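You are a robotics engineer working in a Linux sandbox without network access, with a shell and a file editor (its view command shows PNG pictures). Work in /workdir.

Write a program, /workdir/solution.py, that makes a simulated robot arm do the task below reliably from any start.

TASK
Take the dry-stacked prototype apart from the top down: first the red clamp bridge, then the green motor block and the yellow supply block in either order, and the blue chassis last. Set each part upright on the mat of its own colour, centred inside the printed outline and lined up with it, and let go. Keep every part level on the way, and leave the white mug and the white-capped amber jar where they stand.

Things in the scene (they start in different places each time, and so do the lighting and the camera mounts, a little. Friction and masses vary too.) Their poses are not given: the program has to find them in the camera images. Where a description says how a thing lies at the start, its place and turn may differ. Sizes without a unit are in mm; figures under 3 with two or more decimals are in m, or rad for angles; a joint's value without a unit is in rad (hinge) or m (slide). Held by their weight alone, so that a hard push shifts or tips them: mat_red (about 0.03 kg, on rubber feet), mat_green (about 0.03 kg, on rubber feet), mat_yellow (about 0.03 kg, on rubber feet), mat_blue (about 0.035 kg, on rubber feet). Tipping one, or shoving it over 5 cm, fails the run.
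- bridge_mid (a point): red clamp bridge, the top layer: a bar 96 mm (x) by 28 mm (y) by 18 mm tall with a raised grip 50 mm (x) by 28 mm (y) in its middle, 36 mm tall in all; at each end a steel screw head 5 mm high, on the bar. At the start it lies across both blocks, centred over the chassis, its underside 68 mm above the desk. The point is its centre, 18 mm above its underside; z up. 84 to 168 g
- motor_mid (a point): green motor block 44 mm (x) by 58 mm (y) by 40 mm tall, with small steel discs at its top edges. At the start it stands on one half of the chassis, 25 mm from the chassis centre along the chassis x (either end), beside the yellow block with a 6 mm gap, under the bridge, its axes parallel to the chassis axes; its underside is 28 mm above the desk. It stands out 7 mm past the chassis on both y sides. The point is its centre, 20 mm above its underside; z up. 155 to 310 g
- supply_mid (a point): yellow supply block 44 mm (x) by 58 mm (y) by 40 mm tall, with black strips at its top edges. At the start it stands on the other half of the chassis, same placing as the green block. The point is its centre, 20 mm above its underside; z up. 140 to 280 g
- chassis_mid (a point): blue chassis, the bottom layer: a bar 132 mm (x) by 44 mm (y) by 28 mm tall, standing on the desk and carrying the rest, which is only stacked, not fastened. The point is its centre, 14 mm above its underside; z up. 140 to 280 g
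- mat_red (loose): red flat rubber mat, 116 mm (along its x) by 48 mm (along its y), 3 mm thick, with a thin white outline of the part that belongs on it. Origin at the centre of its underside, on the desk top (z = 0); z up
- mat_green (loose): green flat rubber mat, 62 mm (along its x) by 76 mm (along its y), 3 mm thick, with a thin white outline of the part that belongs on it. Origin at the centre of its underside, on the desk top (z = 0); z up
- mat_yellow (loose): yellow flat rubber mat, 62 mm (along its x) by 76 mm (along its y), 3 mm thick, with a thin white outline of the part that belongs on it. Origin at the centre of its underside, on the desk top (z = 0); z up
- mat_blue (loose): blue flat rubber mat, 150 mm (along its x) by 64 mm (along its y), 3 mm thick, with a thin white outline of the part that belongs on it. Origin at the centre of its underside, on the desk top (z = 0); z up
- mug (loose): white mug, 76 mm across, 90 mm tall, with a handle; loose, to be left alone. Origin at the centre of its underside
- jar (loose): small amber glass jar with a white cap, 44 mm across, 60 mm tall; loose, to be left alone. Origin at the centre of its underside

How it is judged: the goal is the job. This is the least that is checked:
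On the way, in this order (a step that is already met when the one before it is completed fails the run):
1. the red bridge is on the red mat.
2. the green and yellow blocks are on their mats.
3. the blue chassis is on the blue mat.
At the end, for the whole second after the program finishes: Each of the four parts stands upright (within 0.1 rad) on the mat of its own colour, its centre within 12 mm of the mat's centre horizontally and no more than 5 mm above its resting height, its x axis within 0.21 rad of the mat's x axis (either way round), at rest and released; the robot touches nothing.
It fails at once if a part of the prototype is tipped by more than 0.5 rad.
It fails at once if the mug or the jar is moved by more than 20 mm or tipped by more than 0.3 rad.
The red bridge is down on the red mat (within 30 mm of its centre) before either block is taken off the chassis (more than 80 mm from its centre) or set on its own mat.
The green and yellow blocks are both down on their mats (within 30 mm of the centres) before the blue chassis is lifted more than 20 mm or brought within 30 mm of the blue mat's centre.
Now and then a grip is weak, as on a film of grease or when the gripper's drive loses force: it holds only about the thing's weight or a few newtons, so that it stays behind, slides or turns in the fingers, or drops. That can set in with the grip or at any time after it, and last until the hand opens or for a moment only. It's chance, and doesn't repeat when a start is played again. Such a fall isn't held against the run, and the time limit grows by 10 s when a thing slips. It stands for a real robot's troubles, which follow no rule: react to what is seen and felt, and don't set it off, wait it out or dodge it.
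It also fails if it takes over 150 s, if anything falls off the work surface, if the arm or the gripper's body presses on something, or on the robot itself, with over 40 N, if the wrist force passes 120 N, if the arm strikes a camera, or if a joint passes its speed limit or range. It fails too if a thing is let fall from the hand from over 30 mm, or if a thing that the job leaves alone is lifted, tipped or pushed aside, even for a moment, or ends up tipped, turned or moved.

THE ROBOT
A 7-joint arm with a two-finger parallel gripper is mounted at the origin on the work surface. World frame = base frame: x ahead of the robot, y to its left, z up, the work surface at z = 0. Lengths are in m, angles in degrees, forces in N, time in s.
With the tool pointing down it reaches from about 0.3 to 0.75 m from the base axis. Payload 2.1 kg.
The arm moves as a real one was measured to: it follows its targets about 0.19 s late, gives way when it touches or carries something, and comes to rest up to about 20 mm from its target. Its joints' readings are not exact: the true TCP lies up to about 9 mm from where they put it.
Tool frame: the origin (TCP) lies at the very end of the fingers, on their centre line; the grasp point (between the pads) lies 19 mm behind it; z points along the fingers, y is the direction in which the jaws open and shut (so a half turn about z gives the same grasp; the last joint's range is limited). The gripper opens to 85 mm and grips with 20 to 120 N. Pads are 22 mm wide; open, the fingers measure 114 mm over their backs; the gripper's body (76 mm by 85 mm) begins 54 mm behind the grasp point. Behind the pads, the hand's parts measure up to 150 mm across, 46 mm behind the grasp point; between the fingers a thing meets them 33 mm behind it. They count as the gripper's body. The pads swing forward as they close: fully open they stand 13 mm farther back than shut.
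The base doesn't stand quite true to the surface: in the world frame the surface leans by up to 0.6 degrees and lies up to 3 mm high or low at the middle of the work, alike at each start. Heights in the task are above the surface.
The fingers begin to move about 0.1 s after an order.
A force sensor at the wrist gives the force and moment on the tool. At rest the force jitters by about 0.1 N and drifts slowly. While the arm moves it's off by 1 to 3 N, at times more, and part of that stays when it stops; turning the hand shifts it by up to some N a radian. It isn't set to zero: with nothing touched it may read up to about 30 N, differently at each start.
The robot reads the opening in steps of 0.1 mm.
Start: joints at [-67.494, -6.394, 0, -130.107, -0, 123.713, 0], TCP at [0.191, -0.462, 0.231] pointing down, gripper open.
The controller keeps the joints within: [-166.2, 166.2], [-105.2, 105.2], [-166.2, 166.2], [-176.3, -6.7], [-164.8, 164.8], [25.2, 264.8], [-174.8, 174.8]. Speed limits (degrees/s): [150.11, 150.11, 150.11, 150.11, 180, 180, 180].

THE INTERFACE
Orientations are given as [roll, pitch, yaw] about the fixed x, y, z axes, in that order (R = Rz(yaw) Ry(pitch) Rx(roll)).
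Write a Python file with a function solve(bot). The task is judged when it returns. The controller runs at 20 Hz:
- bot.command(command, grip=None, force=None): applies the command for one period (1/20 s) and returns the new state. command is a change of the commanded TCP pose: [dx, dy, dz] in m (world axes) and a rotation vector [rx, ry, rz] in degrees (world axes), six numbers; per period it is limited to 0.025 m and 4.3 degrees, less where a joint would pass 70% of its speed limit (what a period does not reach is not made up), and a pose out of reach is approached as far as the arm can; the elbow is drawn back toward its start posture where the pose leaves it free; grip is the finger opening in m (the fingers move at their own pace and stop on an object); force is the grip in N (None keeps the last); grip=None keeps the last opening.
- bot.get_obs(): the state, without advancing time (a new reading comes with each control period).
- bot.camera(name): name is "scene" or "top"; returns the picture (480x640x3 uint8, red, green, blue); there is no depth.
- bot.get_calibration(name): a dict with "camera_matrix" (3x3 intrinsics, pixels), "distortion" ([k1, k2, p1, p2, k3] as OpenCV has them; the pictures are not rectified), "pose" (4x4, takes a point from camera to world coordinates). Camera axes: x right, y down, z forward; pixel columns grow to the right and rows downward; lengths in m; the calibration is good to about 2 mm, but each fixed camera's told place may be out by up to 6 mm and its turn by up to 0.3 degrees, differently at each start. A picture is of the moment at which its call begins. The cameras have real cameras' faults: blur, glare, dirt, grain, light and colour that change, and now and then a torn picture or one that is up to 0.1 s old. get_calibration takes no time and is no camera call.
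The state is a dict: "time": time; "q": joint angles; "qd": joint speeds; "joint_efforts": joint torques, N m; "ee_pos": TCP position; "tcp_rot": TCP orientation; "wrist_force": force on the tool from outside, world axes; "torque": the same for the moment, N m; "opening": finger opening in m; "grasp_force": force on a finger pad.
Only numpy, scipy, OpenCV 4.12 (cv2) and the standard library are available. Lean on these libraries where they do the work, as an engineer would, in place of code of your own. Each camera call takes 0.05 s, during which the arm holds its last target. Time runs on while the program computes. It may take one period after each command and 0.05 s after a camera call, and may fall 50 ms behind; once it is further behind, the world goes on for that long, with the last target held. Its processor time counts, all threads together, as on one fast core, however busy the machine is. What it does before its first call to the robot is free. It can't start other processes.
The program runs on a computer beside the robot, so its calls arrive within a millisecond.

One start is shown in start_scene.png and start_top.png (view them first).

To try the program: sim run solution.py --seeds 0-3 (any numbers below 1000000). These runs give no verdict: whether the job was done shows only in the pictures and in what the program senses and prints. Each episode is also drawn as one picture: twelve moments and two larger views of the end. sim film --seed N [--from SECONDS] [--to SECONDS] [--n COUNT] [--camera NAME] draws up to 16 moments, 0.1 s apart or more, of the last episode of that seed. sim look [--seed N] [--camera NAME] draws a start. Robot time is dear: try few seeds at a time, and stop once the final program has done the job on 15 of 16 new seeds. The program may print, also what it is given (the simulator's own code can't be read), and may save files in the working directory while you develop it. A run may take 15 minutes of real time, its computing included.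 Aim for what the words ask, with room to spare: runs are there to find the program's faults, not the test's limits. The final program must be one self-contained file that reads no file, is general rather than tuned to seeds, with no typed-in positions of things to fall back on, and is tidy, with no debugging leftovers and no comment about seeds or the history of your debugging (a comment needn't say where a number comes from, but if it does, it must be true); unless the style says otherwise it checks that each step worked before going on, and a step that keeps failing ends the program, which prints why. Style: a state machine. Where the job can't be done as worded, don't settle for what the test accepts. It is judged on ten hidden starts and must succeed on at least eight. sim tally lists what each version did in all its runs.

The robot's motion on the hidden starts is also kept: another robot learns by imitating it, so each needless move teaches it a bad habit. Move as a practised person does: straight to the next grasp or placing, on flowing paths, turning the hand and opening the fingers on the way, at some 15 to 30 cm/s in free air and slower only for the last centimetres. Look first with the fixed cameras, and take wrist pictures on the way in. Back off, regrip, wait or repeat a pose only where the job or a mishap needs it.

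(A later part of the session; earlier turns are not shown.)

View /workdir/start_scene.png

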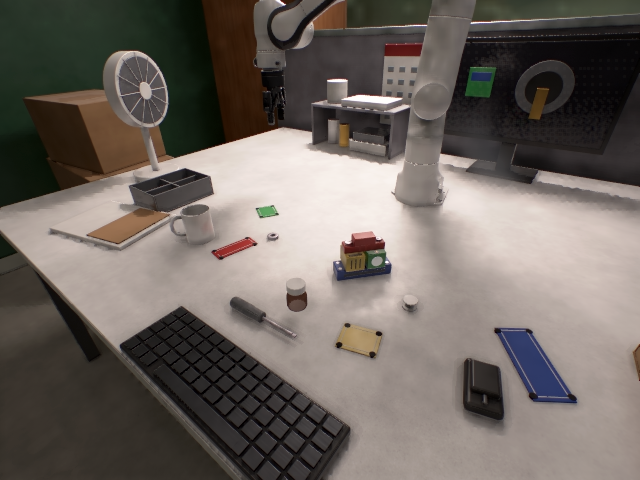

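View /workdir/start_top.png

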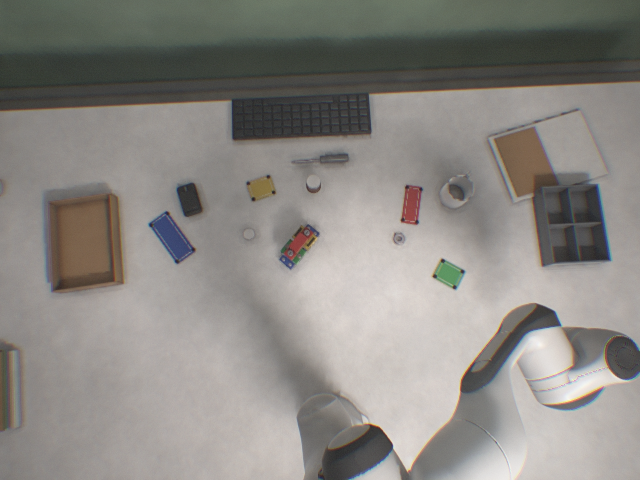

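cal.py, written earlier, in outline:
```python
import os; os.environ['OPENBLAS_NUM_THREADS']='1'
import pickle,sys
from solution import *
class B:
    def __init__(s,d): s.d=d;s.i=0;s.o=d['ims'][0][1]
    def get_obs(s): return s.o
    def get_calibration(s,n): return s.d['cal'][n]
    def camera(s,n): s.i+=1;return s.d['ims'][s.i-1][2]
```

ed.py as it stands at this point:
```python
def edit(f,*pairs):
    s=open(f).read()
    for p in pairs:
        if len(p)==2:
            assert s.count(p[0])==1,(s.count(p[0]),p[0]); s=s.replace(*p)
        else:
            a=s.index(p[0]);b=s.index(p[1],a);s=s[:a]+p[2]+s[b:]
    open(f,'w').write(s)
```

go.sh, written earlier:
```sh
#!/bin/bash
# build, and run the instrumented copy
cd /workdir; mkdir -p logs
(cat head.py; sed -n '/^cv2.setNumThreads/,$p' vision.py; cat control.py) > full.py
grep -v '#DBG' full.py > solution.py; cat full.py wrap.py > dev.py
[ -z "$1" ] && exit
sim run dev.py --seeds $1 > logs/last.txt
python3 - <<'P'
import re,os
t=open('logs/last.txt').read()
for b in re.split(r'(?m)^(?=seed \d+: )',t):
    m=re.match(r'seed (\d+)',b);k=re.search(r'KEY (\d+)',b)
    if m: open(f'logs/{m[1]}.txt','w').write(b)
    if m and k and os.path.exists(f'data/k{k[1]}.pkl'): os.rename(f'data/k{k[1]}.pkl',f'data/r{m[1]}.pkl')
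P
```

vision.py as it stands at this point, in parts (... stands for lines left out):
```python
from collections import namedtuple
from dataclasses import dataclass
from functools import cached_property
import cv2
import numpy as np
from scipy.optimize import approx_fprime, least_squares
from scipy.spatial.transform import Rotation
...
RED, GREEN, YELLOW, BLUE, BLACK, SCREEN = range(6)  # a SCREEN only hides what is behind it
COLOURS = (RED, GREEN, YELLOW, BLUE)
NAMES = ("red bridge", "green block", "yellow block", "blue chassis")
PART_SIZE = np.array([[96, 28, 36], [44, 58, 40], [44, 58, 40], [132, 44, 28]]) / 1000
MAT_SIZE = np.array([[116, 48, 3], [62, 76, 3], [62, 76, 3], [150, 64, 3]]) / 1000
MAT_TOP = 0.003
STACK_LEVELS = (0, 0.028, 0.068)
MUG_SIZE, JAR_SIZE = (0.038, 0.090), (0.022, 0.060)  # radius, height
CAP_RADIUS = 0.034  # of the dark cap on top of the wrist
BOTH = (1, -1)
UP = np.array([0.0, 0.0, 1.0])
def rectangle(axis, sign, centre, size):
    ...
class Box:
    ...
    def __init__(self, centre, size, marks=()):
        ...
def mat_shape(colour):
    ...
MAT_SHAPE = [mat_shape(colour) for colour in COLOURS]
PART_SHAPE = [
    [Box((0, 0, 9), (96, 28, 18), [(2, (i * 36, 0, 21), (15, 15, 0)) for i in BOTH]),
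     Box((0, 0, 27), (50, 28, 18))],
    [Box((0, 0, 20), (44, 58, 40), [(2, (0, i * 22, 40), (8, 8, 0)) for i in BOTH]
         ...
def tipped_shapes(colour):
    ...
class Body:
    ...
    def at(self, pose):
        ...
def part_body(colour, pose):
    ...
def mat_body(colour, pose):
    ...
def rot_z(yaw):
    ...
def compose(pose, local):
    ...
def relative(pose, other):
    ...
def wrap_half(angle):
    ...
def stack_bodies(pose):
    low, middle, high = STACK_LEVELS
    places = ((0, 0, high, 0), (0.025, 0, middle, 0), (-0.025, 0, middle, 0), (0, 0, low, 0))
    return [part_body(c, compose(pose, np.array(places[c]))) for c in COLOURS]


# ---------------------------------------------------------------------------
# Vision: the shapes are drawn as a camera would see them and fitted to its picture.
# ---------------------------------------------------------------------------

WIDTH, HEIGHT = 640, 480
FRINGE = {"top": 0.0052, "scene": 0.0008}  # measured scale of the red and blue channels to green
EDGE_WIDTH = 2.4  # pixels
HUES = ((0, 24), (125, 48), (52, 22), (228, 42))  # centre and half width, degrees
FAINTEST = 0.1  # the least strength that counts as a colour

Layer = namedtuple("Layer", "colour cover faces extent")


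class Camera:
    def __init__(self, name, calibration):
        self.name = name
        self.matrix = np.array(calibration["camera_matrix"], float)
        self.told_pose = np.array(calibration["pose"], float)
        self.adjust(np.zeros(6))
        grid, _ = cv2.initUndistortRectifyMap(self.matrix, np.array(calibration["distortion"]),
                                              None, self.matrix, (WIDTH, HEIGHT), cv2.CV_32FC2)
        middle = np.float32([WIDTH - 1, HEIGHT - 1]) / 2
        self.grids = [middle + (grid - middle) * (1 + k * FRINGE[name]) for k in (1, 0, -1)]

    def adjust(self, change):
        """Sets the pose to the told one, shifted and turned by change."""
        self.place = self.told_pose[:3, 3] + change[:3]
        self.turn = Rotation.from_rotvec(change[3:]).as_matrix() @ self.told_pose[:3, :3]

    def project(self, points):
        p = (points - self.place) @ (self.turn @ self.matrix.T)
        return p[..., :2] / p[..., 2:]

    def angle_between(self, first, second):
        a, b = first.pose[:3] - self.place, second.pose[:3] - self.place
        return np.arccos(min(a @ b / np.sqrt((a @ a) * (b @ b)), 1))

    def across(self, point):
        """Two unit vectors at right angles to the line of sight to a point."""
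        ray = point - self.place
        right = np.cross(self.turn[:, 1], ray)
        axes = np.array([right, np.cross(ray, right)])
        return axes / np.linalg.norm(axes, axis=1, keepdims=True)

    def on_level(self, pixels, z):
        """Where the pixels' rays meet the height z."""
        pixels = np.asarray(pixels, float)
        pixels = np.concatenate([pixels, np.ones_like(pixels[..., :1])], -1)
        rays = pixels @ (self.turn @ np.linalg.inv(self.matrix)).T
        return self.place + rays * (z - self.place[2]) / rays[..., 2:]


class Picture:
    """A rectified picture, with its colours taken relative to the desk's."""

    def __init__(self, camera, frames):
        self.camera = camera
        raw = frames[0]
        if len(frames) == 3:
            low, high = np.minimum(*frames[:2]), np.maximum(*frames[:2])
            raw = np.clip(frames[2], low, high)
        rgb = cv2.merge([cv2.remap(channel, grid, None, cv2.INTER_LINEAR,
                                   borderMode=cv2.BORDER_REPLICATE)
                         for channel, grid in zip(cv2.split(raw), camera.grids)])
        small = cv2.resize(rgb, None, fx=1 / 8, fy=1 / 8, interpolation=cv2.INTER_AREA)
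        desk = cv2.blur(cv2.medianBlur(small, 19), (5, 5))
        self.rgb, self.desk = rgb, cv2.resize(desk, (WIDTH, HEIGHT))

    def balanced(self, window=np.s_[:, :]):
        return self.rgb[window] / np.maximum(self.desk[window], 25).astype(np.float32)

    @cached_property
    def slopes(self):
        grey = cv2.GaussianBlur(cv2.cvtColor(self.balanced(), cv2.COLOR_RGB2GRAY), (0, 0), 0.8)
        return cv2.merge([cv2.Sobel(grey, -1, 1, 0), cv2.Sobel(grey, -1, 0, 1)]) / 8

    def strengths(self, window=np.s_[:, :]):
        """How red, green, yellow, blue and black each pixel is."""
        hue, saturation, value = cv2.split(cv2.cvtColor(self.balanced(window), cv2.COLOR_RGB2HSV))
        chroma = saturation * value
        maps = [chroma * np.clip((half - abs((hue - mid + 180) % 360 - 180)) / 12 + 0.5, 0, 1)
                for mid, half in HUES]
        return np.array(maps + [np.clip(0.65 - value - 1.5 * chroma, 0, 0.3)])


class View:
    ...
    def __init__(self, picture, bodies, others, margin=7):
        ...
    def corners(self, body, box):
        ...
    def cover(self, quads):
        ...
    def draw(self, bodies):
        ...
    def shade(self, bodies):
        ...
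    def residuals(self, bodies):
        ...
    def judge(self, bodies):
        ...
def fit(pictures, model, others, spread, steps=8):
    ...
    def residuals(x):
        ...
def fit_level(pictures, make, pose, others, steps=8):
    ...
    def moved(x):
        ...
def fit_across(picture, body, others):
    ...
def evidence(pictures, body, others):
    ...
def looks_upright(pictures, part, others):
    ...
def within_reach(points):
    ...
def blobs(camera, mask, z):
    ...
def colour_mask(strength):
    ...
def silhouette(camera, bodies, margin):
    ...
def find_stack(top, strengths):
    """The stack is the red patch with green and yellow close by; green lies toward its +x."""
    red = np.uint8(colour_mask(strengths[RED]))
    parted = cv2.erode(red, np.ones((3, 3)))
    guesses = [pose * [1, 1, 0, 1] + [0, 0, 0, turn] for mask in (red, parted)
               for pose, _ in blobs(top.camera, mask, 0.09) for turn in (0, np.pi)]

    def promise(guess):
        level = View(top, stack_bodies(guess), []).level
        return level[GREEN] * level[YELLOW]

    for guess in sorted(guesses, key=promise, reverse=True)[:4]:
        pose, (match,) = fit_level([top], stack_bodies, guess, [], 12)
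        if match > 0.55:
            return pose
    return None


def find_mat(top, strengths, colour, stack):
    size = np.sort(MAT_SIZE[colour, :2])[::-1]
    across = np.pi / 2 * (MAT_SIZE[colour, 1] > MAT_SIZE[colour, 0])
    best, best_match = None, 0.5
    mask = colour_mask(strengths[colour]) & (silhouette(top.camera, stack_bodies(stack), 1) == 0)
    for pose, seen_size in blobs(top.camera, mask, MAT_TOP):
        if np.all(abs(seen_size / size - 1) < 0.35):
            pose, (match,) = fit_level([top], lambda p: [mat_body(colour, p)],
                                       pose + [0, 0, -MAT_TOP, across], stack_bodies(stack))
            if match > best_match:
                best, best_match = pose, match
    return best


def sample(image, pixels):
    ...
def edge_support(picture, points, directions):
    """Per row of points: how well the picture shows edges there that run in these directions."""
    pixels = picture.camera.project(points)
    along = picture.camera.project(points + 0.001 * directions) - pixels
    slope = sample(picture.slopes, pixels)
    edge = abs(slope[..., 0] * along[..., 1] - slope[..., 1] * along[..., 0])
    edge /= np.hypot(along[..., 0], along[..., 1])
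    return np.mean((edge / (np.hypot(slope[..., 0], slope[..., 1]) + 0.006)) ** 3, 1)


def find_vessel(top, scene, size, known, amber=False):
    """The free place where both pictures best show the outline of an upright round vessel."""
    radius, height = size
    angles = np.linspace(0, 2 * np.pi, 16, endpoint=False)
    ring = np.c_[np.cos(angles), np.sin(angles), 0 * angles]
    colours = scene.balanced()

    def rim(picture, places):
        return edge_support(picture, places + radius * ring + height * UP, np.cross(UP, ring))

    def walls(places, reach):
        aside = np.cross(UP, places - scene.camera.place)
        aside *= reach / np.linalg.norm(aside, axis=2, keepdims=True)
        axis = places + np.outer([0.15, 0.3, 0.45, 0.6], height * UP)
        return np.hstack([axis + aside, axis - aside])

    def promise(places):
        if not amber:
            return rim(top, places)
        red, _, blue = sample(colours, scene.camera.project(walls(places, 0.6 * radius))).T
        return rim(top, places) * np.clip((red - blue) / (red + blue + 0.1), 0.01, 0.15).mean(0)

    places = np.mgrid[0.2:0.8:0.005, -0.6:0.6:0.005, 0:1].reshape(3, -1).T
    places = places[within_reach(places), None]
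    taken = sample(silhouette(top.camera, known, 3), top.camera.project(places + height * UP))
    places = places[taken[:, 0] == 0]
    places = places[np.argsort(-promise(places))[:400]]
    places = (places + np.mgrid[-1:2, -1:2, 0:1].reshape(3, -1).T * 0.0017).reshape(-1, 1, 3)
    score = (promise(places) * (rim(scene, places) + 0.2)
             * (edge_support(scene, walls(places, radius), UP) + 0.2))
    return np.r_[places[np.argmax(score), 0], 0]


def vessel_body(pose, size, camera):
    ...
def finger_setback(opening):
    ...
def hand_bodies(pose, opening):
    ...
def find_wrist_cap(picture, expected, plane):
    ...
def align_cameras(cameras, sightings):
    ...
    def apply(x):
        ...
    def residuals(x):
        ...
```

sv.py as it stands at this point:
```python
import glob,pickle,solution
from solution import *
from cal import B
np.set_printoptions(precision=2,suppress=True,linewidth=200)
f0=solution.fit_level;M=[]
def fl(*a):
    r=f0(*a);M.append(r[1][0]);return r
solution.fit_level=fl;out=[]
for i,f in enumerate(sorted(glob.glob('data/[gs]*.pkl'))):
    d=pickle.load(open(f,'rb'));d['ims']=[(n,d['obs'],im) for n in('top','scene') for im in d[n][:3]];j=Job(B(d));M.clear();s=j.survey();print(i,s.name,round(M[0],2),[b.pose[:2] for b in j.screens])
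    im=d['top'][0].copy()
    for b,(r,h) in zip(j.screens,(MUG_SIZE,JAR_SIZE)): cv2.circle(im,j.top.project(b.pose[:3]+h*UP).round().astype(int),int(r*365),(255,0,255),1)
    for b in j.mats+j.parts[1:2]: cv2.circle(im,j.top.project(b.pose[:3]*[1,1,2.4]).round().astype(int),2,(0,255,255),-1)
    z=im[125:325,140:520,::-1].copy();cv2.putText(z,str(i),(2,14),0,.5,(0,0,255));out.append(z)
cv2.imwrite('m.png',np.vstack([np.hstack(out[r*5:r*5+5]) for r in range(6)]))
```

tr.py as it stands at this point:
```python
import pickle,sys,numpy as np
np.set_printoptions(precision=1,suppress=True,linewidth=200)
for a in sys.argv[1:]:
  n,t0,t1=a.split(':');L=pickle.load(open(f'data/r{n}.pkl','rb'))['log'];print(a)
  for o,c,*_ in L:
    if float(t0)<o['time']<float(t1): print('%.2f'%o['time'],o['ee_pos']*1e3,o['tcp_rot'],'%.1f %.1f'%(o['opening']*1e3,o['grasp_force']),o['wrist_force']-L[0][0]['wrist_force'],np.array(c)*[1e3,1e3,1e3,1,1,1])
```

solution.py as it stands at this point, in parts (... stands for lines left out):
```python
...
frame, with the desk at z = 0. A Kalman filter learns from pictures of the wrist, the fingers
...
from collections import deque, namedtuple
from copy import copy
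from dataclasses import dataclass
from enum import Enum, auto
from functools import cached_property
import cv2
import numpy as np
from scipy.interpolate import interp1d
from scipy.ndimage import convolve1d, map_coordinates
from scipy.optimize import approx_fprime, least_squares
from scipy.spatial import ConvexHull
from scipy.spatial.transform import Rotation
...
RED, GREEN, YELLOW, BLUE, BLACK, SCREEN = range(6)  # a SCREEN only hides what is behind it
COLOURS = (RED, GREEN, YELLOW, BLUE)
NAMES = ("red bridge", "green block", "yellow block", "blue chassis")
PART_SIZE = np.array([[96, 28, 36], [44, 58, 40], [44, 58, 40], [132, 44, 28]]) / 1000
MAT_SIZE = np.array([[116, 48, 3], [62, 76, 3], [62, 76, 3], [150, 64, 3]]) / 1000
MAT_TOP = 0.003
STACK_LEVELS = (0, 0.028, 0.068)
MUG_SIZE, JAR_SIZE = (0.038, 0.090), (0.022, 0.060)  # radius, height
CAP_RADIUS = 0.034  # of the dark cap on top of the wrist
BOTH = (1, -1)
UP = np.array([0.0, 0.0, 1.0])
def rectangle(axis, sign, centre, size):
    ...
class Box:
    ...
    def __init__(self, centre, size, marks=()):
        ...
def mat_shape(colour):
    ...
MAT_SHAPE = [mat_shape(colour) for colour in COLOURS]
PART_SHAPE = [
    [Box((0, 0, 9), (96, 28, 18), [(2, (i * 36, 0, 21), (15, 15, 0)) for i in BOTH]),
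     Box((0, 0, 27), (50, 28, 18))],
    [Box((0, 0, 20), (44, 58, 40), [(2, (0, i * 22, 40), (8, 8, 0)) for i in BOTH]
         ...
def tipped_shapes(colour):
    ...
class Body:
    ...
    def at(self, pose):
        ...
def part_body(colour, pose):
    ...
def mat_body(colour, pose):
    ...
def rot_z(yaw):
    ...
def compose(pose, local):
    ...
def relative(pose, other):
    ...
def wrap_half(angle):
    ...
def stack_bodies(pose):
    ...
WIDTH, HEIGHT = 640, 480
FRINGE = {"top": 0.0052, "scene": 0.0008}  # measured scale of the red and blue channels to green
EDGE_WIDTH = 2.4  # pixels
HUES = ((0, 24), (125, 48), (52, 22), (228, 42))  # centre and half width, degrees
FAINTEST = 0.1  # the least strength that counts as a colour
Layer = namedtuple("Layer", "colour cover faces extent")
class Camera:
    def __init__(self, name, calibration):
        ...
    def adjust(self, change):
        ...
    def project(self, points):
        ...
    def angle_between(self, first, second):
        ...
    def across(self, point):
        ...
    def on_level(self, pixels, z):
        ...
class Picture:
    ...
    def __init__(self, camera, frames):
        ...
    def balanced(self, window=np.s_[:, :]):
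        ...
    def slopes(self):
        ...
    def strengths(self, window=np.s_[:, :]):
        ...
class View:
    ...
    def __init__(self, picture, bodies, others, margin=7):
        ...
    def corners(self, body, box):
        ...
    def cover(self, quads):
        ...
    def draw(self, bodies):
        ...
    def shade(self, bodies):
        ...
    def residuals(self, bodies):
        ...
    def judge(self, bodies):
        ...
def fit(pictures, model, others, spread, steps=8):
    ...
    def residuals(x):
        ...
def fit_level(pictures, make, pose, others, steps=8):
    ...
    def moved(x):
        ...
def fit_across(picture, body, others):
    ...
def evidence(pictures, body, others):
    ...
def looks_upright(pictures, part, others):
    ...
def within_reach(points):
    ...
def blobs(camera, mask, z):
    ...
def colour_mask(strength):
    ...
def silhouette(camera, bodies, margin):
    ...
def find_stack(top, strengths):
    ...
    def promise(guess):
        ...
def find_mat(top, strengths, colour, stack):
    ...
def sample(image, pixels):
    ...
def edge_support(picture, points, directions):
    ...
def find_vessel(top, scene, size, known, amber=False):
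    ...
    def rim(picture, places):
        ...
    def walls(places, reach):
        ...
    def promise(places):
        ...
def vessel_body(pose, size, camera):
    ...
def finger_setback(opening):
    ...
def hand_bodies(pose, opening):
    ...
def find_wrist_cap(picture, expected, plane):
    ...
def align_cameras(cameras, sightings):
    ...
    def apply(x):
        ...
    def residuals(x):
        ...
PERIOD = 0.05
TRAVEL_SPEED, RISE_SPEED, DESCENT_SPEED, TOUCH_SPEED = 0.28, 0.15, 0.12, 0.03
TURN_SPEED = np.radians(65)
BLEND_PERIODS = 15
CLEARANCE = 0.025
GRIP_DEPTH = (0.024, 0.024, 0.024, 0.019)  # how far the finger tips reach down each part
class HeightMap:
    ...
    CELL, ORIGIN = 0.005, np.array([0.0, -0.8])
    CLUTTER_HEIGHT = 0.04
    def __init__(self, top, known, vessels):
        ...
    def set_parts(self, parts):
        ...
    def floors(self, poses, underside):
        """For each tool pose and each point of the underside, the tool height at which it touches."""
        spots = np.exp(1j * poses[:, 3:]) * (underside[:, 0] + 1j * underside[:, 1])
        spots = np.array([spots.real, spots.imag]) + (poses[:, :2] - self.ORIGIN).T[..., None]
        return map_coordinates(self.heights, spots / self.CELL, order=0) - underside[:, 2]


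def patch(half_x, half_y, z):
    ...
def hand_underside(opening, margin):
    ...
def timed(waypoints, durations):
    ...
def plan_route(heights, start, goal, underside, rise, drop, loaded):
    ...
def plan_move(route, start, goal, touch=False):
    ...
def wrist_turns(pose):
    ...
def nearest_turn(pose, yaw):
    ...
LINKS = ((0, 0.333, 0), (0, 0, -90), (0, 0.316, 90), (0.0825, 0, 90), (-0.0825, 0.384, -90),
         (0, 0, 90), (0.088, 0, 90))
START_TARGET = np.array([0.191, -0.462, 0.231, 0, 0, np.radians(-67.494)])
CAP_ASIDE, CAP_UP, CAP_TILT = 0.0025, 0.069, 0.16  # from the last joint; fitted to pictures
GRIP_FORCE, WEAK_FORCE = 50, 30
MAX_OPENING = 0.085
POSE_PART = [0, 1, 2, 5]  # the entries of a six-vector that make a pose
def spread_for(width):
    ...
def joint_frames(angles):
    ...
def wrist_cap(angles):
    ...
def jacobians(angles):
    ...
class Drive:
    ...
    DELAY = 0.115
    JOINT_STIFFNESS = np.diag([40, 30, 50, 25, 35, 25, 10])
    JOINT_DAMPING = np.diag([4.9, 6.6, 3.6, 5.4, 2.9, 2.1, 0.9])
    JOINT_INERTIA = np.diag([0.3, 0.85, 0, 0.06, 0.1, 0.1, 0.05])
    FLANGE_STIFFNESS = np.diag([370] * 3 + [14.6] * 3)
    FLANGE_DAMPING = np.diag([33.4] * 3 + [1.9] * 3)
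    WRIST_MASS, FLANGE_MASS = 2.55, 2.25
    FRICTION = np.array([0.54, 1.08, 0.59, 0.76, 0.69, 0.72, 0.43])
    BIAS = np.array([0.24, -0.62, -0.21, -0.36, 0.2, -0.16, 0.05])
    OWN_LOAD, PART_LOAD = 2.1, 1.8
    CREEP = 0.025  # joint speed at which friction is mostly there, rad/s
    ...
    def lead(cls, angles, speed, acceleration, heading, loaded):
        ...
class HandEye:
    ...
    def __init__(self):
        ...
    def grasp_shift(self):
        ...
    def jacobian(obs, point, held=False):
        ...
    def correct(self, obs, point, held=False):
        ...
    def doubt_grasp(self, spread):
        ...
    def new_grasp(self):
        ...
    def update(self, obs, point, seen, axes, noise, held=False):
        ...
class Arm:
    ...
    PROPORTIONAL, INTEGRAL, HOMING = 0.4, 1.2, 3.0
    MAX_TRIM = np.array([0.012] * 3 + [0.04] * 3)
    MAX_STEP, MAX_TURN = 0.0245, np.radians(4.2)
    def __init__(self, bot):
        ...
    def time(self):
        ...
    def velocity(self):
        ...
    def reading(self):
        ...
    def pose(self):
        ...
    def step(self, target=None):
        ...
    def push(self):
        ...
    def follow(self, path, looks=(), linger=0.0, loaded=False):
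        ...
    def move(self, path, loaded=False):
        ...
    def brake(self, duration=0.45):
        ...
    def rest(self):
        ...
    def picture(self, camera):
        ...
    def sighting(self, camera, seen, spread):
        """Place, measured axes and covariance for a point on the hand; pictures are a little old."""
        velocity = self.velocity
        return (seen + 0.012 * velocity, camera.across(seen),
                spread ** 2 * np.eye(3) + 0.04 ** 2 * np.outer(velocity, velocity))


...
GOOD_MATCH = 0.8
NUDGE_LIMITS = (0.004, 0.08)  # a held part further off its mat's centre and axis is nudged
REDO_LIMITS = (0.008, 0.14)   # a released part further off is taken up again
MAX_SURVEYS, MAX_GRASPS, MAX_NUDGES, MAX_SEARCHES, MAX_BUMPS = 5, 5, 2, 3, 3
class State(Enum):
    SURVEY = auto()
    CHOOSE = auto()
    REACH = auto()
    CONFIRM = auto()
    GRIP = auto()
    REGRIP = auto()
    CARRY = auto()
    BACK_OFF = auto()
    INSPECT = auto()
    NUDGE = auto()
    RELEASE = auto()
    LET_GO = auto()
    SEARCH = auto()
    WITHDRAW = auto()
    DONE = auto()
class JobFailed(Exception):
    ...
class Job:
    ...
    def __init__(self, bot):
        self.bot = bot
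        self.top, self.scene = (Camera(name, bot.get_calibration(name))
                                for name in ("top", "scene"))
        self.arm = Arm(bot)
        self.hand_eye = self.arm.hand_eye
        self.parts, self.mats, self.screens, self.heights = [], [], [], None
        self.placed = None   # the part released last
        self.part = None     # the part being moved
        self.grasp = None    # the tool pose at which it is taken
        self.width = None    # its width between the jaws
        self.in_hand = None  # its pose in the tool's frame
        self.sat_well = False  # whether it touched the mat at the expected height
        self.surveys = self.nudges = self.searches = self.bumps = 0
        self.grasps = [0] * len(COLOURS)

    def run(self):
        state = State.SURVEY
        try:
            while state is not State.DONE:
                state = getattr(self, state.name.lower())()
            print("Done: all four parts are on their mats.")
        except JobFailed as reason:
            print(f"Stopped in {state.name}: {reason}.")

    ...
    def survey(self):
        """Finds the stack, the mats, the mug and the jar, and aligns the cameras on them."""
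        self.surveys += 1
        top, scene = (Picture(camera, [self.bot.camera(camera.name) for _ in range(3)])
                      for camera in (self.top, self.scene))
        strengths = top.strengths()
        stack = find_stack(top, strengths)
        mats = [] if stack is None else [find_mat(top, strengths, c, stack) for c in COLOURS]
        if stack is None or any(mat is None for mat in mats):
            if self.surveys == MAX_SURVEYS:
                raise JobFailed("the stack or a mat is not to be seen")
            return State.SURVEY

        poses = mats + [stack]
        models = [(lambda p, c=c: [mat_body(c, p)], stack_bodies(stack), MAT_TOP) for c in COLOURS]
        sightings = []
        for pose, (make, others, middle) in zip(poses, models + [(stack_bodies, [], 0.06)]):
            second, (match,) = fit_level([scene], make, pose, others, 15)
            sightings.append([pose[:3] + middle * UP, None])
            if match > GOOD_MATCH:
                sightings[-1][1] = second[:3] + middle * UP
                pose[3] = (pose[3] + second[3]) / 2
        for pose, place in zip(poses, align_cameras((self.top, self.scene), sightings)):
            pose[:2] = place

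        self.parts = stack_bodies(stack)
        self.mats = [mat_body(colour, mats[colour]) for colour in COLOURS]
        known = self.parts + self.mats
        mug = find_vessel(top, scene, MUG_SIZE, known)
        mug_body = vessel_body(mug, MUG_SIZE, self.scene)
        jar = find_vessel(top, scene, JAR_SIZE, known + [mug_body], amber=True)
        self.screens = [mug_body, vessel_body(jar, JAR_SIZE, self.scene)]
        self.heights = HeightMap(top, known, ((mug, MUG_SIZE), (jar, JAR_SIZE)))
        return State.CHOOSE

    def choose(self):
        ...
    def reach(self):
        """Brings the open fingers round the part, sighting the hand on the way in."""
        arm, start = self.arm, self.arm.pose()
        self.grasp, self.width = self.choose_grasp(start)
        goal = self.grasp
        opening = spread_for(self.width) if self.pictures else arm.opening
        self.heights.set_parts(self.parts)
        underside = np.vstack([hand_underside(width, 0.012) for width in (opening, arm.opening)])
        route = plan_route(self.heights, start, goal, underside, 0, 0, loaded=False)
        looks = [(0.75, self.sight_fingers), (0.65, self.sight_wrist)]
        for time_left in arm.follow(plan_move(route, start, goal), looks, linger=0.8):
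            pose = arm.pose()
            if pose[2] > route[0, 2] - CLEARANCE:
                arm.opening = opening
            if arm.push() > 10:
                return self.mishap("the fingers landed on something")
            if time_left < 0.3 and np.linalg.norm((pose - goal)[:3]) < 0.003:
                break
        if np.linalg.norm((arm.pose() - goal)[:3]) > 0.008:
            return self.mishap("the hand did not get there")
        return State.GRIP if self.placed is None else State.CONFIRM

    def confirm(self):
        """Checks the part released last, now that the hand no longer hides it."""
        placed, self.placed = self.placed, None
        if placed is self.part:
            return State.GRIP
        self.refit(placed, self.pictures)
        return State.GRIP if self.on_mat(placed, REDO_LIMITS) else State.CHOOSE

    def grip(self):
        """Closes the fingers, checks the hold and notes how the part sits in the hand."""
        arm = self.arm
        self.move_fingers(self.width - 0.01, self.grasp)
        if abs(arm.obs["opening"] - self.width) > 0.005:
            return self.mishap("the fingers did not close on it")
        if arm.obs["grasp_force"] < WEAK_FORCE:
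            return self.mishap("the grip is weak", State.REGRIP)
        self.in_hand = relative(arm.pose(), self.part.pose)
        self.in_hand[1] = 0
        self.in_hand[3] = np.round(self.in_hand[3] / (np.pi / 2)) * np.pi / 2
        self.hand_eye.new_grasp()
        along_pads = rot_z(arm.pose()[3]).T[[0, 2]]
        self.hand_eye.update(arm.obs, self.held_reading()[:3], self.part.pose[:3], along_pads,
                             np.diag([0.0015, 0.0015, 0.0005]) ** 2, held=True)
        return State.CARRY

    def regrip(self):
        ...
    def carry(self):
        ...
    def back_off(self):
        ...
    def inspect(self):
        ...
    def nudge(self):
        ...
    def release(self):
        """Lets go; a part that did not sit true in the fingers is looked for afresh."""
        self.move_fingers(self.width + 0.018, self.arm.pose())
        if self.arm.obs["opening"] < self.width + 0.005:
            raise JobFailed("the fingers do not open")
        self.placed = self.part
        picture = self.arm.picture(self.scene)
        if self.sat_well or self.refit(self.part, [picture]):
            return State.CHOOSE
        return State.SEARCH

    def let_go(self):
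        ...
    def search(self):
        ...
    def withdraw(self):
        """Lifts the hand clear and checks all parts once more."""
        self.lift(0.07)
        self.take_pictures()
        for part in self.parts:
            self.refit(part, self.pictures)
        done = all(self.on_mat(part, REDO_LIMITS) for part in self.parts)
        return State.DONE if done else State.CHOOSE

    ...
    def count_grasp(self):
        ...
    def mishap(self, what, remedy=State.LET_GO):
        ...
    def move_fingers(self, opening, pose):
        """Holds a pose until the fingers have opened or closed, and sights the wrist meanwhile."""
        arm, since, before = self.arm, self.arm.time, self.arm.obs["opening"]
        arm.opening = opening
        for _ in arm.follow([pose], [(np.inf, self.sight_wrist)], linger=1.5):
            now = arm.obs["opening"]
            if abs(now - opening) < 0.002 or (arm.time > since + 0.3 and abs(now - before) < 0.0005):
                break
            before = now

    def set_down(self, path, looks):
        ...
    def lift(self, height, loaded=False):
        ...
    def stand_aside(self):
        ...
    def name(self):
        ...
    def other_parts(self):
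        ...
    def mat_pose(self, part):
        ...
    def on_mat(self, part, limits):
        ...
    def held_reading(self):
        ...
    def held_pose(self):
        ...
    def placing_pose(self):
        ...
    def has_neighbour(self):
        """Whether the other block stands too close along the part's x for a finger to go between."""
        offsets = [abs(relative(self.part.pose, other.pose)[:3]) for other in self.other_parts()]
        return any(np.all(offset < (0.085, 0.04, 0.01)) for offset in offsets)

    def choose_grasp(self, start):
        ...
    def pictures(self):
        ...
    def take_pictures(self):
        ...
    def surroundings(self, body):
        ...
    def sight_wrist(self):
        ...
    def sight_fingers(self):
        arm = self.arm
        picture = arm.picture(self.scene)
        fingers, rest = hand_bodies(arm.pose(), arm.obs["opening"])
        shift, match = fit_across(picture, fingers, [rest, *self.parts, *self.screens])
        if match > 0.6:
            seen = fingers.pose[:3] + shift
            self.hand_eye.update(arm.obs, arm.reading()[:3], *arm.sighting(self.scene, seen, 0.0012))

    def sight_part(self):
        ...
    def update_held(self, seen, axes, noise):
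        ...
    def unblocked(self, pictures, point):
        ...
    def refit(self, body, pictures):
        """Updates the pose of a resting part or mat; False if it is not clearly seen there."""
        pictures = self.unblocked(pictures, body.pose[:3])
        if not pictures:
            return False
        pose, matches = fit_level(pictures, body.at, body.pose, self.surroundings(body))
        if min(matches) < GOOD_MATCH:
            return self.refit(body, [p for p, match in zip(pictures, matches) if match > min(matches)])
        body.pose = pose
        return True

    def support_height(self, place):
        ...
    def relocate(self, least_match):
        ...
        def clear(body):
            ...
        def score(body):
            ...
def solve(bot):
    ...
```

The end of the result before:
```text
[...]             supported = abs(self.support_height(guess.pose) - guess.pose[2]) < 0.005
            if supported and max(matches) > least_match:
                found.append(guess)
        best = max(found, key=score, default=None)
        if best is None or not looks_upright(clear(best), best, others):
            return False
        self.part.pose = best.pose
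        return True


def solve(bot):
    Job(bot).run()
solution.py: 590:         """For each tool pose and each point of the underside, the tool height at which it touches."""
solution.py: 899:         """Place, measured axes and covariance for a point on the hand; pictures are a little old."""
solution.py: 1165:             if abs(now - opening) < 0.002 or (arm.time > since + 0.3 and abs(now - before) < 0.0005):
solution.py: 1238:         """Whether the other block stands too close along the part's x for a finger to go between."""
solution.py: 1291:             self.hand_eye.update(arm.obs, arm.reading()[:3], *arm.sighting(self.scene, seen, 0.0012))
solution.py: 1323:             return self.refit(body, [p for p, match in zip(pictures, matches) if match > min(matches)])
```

```bash
cd /workdir; cat > s25.py <<'E'
import glob,pickle,solution
from solution import *
from cal import B
np.set_printoptions(precision=4,suppress=True,linewidth=200)
a0=solution.align_cameras
def al(c,s):
    print(*[(x[0],x[1]-x[0]) for x in s],sep='\n');return a0(c,s)
solution.align_cameras=al
d=pickle.load(open(sorted(glob.glob('data/g*.pkl'))[25],'rb'));d['ims']=[(n,d['obs'],im) for n in('top','scene') for im in d[n][:3]];j=Job(B(d));j.survey();o=[]
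for c in(j.top,j.scene):
    print(c.place-c.told_pose[:3,3],Rotation.from_matrix(c.turn@c.told_pose[:3,:3].T).as_rotvec())
    P=Picture(c,d[c.name][:3]);im=cv2.resize(P.rgb,None,fx=3,fy=3,interpolation=cv2.INTER_CUBIC)
    for u,(r,h) in(((479,168),MUG_SIZE),((336,174),JAR_SIZE)):
        a=np.linspace(0,6.28,16)
        for p in c.project(j.top.on_level(u,h)+r*np.c_[np.cos(a),np.sin(a),0*a]): cv2.circle(im,np.int32(p*3+1.5),1,(255,0,255),-1)
    o.append(im[360:1080,300:1800,::-1])
cv2.imwrite('m.png',np.vstack(o))
E
python3 s25.py
```

View /workdir/m.png

```text
(array([ 0.441 , -0.4612,  0.003 ]), array([-0.0062, -0.0188,  0.    ]))
(array([ 0.6875, -0.1777,  0.003 ]), array([-0.001 , -0.0124,  0.    ]))
(array([0.6001, 0.1518, 0.003 ]), array([-0.0028, -0.0119,  0.    ]))
(array([0.5006, 0.055 , 0.003 ]), array([-0.0047, -0.0133,  0.    ]))
(array([0.4195, 0.4612, 0.06  ]), array([-0.0057, -0.0107,  0.    ]))
[ 0.0001 -0.002  -0.0006] [-0.0038 -0.0007 -0.0007]
[-0.0001  0.002  -0.0003] [ 0.0008 -0.0043 -0.0013]
```

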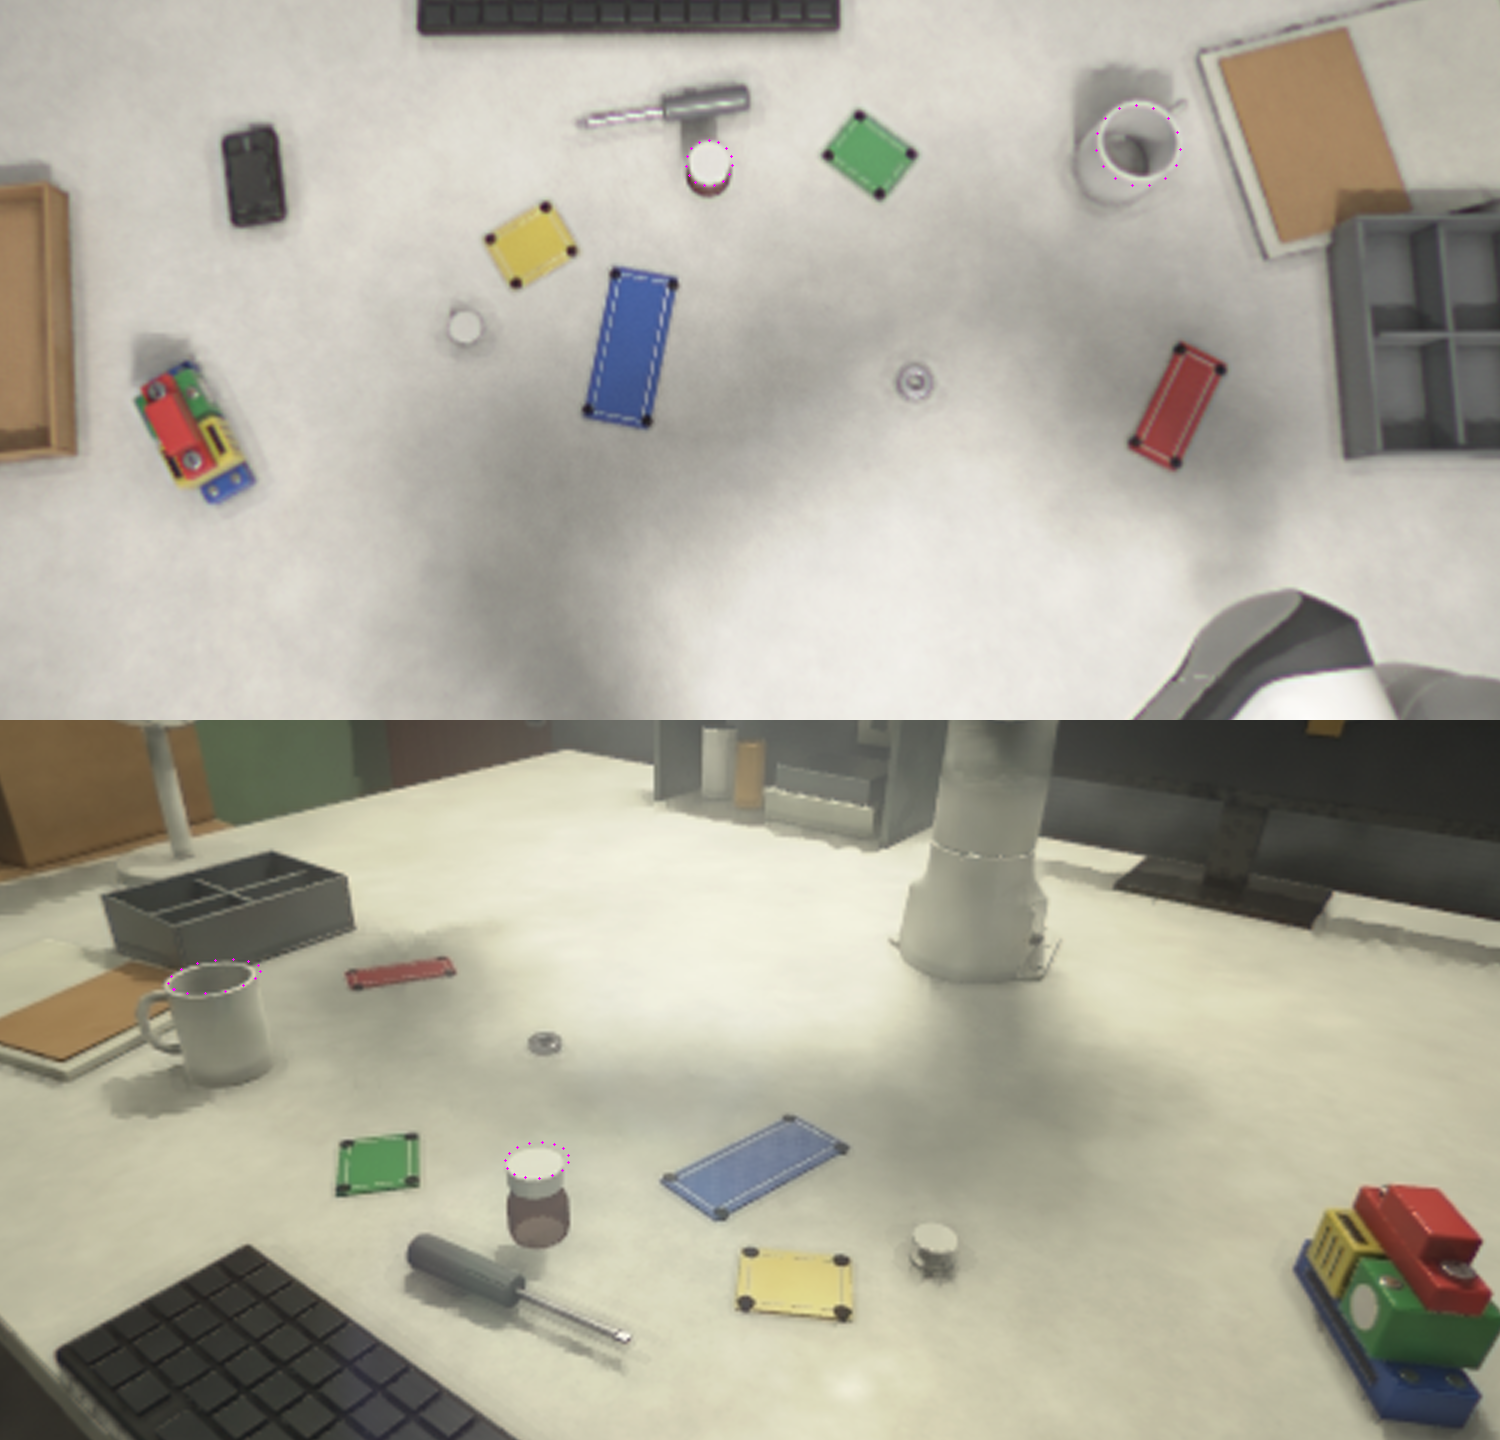

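```bash
cd /workdir; python3 - <<'E'
from ed import edit
edit('vision.py',("    def strengths(",'''    @cached_property
    def edge_field(self):
        """Twice the local edge direction, as a vector that nears unit length at a clear edge."""
        x, y = cv2.split(self.slopes)
        tensor = cv2.GaussianBlur(cv2.merge([y * y - x * x, -2 * x * y, x * x + y * y]), (0, 0), 0.8)
        return tensor[..., :2] / (tensor[..., 2:] + 0.008 ** 2)

    def strengths('''),
("    slope = sample(picture.slopes","\n\ndef find_vessel",'''    doubled = 2 * np.arctan2(along[..., 1], along[..., 0]).astype(np.float32)
    field = sample(picture.edge_field, pixels)
    support = field[..., 0] * np.cos(doubled) + field[..., 1] * np.sin(doubled)
    return np.maximum(support.mean(1), 0)
'''),
("        if not amber:","    places = np.mgrid",'''        red, green, _ = sample(colours, scene.camera.project(walls(places, 0.6 * radius))).T
        if amber:
            tint = np.clip(20 * (red - green), 0.3, 1) * np.clip(4 * (0.9 - green), 0.3, 1)
        else:
            tint = np.clip(green, 0.2, 0.6)
        return rim(top, places) * tint.mean(0)

'''),
("    for guess in sorted(guesses, key=promise","\n\ndef find_mat",'''    best, best_match = None, 0.45
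    for guess in sorted(guesses, key=promise, reverse=True)[:4]:
        pose, (match,) = fit_level([top], stack_bodies, guess, [], 12)
        if match > best_match:
            best, best_match = pose, match
        if match > 0.7:
            break
    return best
'''),
("    return np.r_[places[np.argmax","    find_vessel.margin = score.max() / score[np.linalg.norm(places - places[np.argmax(score)], axis=2)[:, 0] > 0.03].max()  #DBG\n    return np.r_[places[np.argmax"),
("        tensor = cv2.GaussianBlur(cv2.merge([y * y - x * x, -2 * x * y, x * x + y * y]), (0, 0), 0.8)","        tensor = cv2.merge([y * y - x * x, -2 * x * y, x * x + y * y])\n        tensor = cv2.GaussianBlur(tensor, (0, 0), 0.8)"))
edit('control.py',
("For each tool pose and each point of the underside, the tool height at which it touches.","Per tool pose and point of the underside, the tool height at which it touches."),
("for a point on the hand; pictures are a little old.","of a moving point; pictures are a little old."),
("stands too close along the part's x for a finger to go between.","stands too close along the part's x to let a finger in."),
('''            if abs(now - opening) < 0.002 or (arm.time > since + 0.3 and abs(now - before) < 0.0005):''','''            stalled = arm.time > since + 0.3 and abs(now - before) < 0.0005
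            if stalled or abs(now - opening) < 0.002:'''),
('''            seen = fingers.pose[:3] + shift
            self.hand_eye.update(arm.obs, arm.reading()[:3], *arm.sighting(self.scene, seen, 0.0012))''','''            sighting = arm.sighting(self.scene, fingers.pose[:3] + shift, 0.0012)
            self.hand_eye.update(arm.obs, arm.reading()[:3], *sighting)'''),
("            return self.refit(body, [p for p, match in zip(pictures, matches) if match > min(matches)])","            del pictures[np.argmin(matches)]\n            return self.refit(body, pictures)"),
("        opening = spread_for(self.width) if","        # Until the hand has been sighted once, the fingers stay wide open.\n        opening = spread_for(self.width) if"),
("        self.refit(placed, self.pictures)\n",'''        if self.refit(placed, self.pictures):
            self.unseen.discard(placed.colour)
        else:
            clear = self.unblocked(self.pictures, placed.pose[:3])
            if len(clear) == 2 and not evidence(clear, placed, self.surroundings(placed)):
                self.part = placed
                return self.mishap("it is not on its mat", State.SEARCH)
'''),
("        self.placed = self.part\n","        self.placed = self.part\n        self.unseen.add(self.part.colour)\n"),
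("            self.refit(part, self.pictures)\n        done","            if self.refit(part, self.pictures):\n                self.unseen.discard(part.colour)\n        done"),
('on their mats.")\n','on their mats.")\n            for colour in self.unseen:\n                print(f"The {NAMES[colour]} was checked by touch only; no camera saw it clearly.")\n'),
("        self.placed = None ","        self.surveys = ",'''        self.placed = None     # the part released last
        self.unseen = set()    # parts not yet seen since their release
        self.part = None       # the part being moved
        self.grasp = None      # the tool pose at which it is taken
        self.width = None      # its width between the jaws
        self.in_hand = None    # its pose in the tool's frame
        self.sat_well = False  # whether it touched the mat at the expected height
'''),
("np.diag([0.0015, 0.0015, 0.0005])","np.diag([doubt, doubt, 0.0005])"),
("        along_pads =","        doubt = 0.0012 if self.grasps[self.part.colour] == 1 else 0.004\n        along_pads ="))
E
./go.sh; cat > sv2.py <<'E'
import glob,pickle,full
from full import *
from cal import B
f0=full.find_vessel;M=[]
def fv(*a,**k):
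    r=f0(*a,**k);M.append('%.2f %.2f m=%.1f'%(*r[:2],fv.margin));return r
full.find_vessel=fv
for i,f in enumerate(sorted(glob.glob('data/[gs]*.pkl'))+[f'data/r{n}.pkl' for n in range(12,22)]):
    d=pickle.load(open(f,'rb'))
    if 'ims' not in d: d['ims']=[(n,d['obs'],im) for n in('top','scene') for im in d[n][:3]]
    j=Job(B(d));M.clear();s=j.survey();print(i,s.name,M)
E
python3 sv2.py
```

```text
0 CHOOSE ['0.64 -0.38 m=3.0', '0.62 -0.02 m=3.8']
1 CHOOSE ['0.63 -0.38 m=3.1', '0.64 0.01 m=9.8']
2 CHOOSE ['0.65 -0.36 m=10.5', '0.63 0.02 m=9.9']
3 CHOOSE ['0.67 -0.41 m=1.9', '0.62 0.03 m=7.2']
4 CHOOSE ['0.64 -0.41 m=3.2', '0.67 -0.04 m=5.5']
5 CHOOSE ['0.66 -0.41 m=8.1', '0.65 -0.03 m=3.8']
6 CHOOSE ['0.63 -0.38 m=3.0', '0.64 0.00 m=2.6']
7 CHOOSE ['0.65 -0.39 m=7.2', '0.61 0.02 m=2.6']
8 CHOOSE ['0.64 -0.41 m=3.7', '0.64 -0.03 m=10.0']
9 CHOOSE ['0.64 -0.38 m=6.2', '0.63 -0.01 m=6.9']
10 CHOOSE ['0.65 -0.42 m=5.2', '0.65 0.02 m=11.2']
11 CHOOSE ['0.66 -0.35 m=3.8', '0.64 0.00 m=31.8']
12 CHOOSE ['0.64 -0.36 m=4.7', '0.66 -0.02 m=6.1']
13 CHOOSE ['0.63 -0.38 m=5.7', '0.63 -0.01 m=7.0']
14 CHOOSE ['0.61 -0.42 m=2.5', '0.68 0.01 m=12.0']
15 CHOOSE ['0.63 -0.39 m=5.4', '0.63 0.01 m=5.0']
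16 CHOOSE ['0.63 -0.39 m=3.9', '0.65 -0.01 m=5.8']
17 CHOOSE ['0.64 -0.38 m=7.5', '0.64 0.00 m=10.5']
18 CHOOSE ['0.62 -0.38 m=4.4', '0.64 0.01 m=5.4']
19 CHOOSE ['0.62 -0.36 m=2.6', '0.66 0.01 m=11.0']
20 CHOOSE ['0.62 -0.38 m=9.6', '0.62 0.00 m=7.7']
21 CHOOSE ['0.60 -0.40 m=3.8', '0.58 0.05 m=2.4']
22 CHOOSE ['0.65 -0.39 m=4.7', '0.65 -0.01 m=17.2']
23 CHOOSE ['0.64 -0.39 m=4.7', '0.66 -0.00 m=23.7']
24 CHOOSE ['0.63 -0.41 m=2.7', '0.60 -0.02 m=11.6']
25 CHOOSE ['0.66 -0.42 m=1.4', '0.67 -0.03 m=30.9']
26 CHOOSE ['0.63 -0.38 m=8.7', '0.64 -0.01 m=12.0']
27 CHOOSE ['0.64 -0.40 m=6.5', '0.66 0.01 m=19.5']
28 CHOOSE ['0.63 -0.39 m=2.6', '0.63 0.01 m=14.1']
29 CHOOSE ['0.63 -0.39 m=3.7', '0.65 -0.01 m=11.3']
30 CHOOSE ['0.69 -0.35 m=4.7', '0.59 0.06 m=19.7']
31 CHOOSE ['0.64 -0.39 m=4.0', '0.64 0.01 m=9.1']
32 CHOOSE ['0.67 -0.36 m=3.3', '0.67 -0.02 m=30.6']
33 CHOOSE ['0.61 -0.37 m=4.3', '0.62 -0.06 m=7.7']
34 CHOOSE ['0.64 -0.40 m=2.7', '0.66 -0.02 m=6.7']
35 CHOOSE ['0.64 -0.39 m=6.8', '0.64 0.01 m=19.7']
36 CHOOSE ['0.64 -0.38 m=1.8', '0.65 0.01 m=14.5']
37 CHOOSE ['0.63 -0.38 m=2.0', '0.65 0.00 m=11.1']
38 CHOOSE ['0.65 -0.41 m=1.5', '0.66 -0.04 m=9.0']
39 CHOOSE ['0.60 -0.41 m=4.6', '0.66 0.01 m=11.7']
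40 CHOOSE ['0.65 -0.40 m=4.9', '0.60 0.05 m=8.3']
41 CHOOSE ['0.63 -0.39 m=4.4', '0.63 0.00 m=10.1']
42 CHOOSE ['0.63 -0.37 m=7.4', '0.64 -0.00 m=24.0']
43 CHOOSE ['0.61 -0.40 m=3.0', '0.67 -0.01 m=11.4']
44 CHOOSE ['0.65 -0.38 m=5.2', '0.68 0.02 m=15.1']
45 CHOOSE ['0.62 -0.39 m=9.3', '0.64 -0.00 m=9.6']
46 CHOOSE ['0.62 -0.35 m=8.9', '0.67 0.04 m=32.2']
47 CHOOSE ['0.63 -0.40 m=3.5', '0.68 -0.03 m=9.7']
48 CHOOSE ['0.65 -0.38 m=2.6', '0.63 -0.01 m=17.7']
49 CHOOSE ['0.63 -0.39 m=6.7', '0.61 0.05 m=12.6']
50 CHOOSE ['0.65 -0.41 m=3.2', '0.61 -0.02 m=5.9']
51 CHOOSE ['0.67 -0.36 m=6.5', '0.68 -0.01 m=6.1']
```

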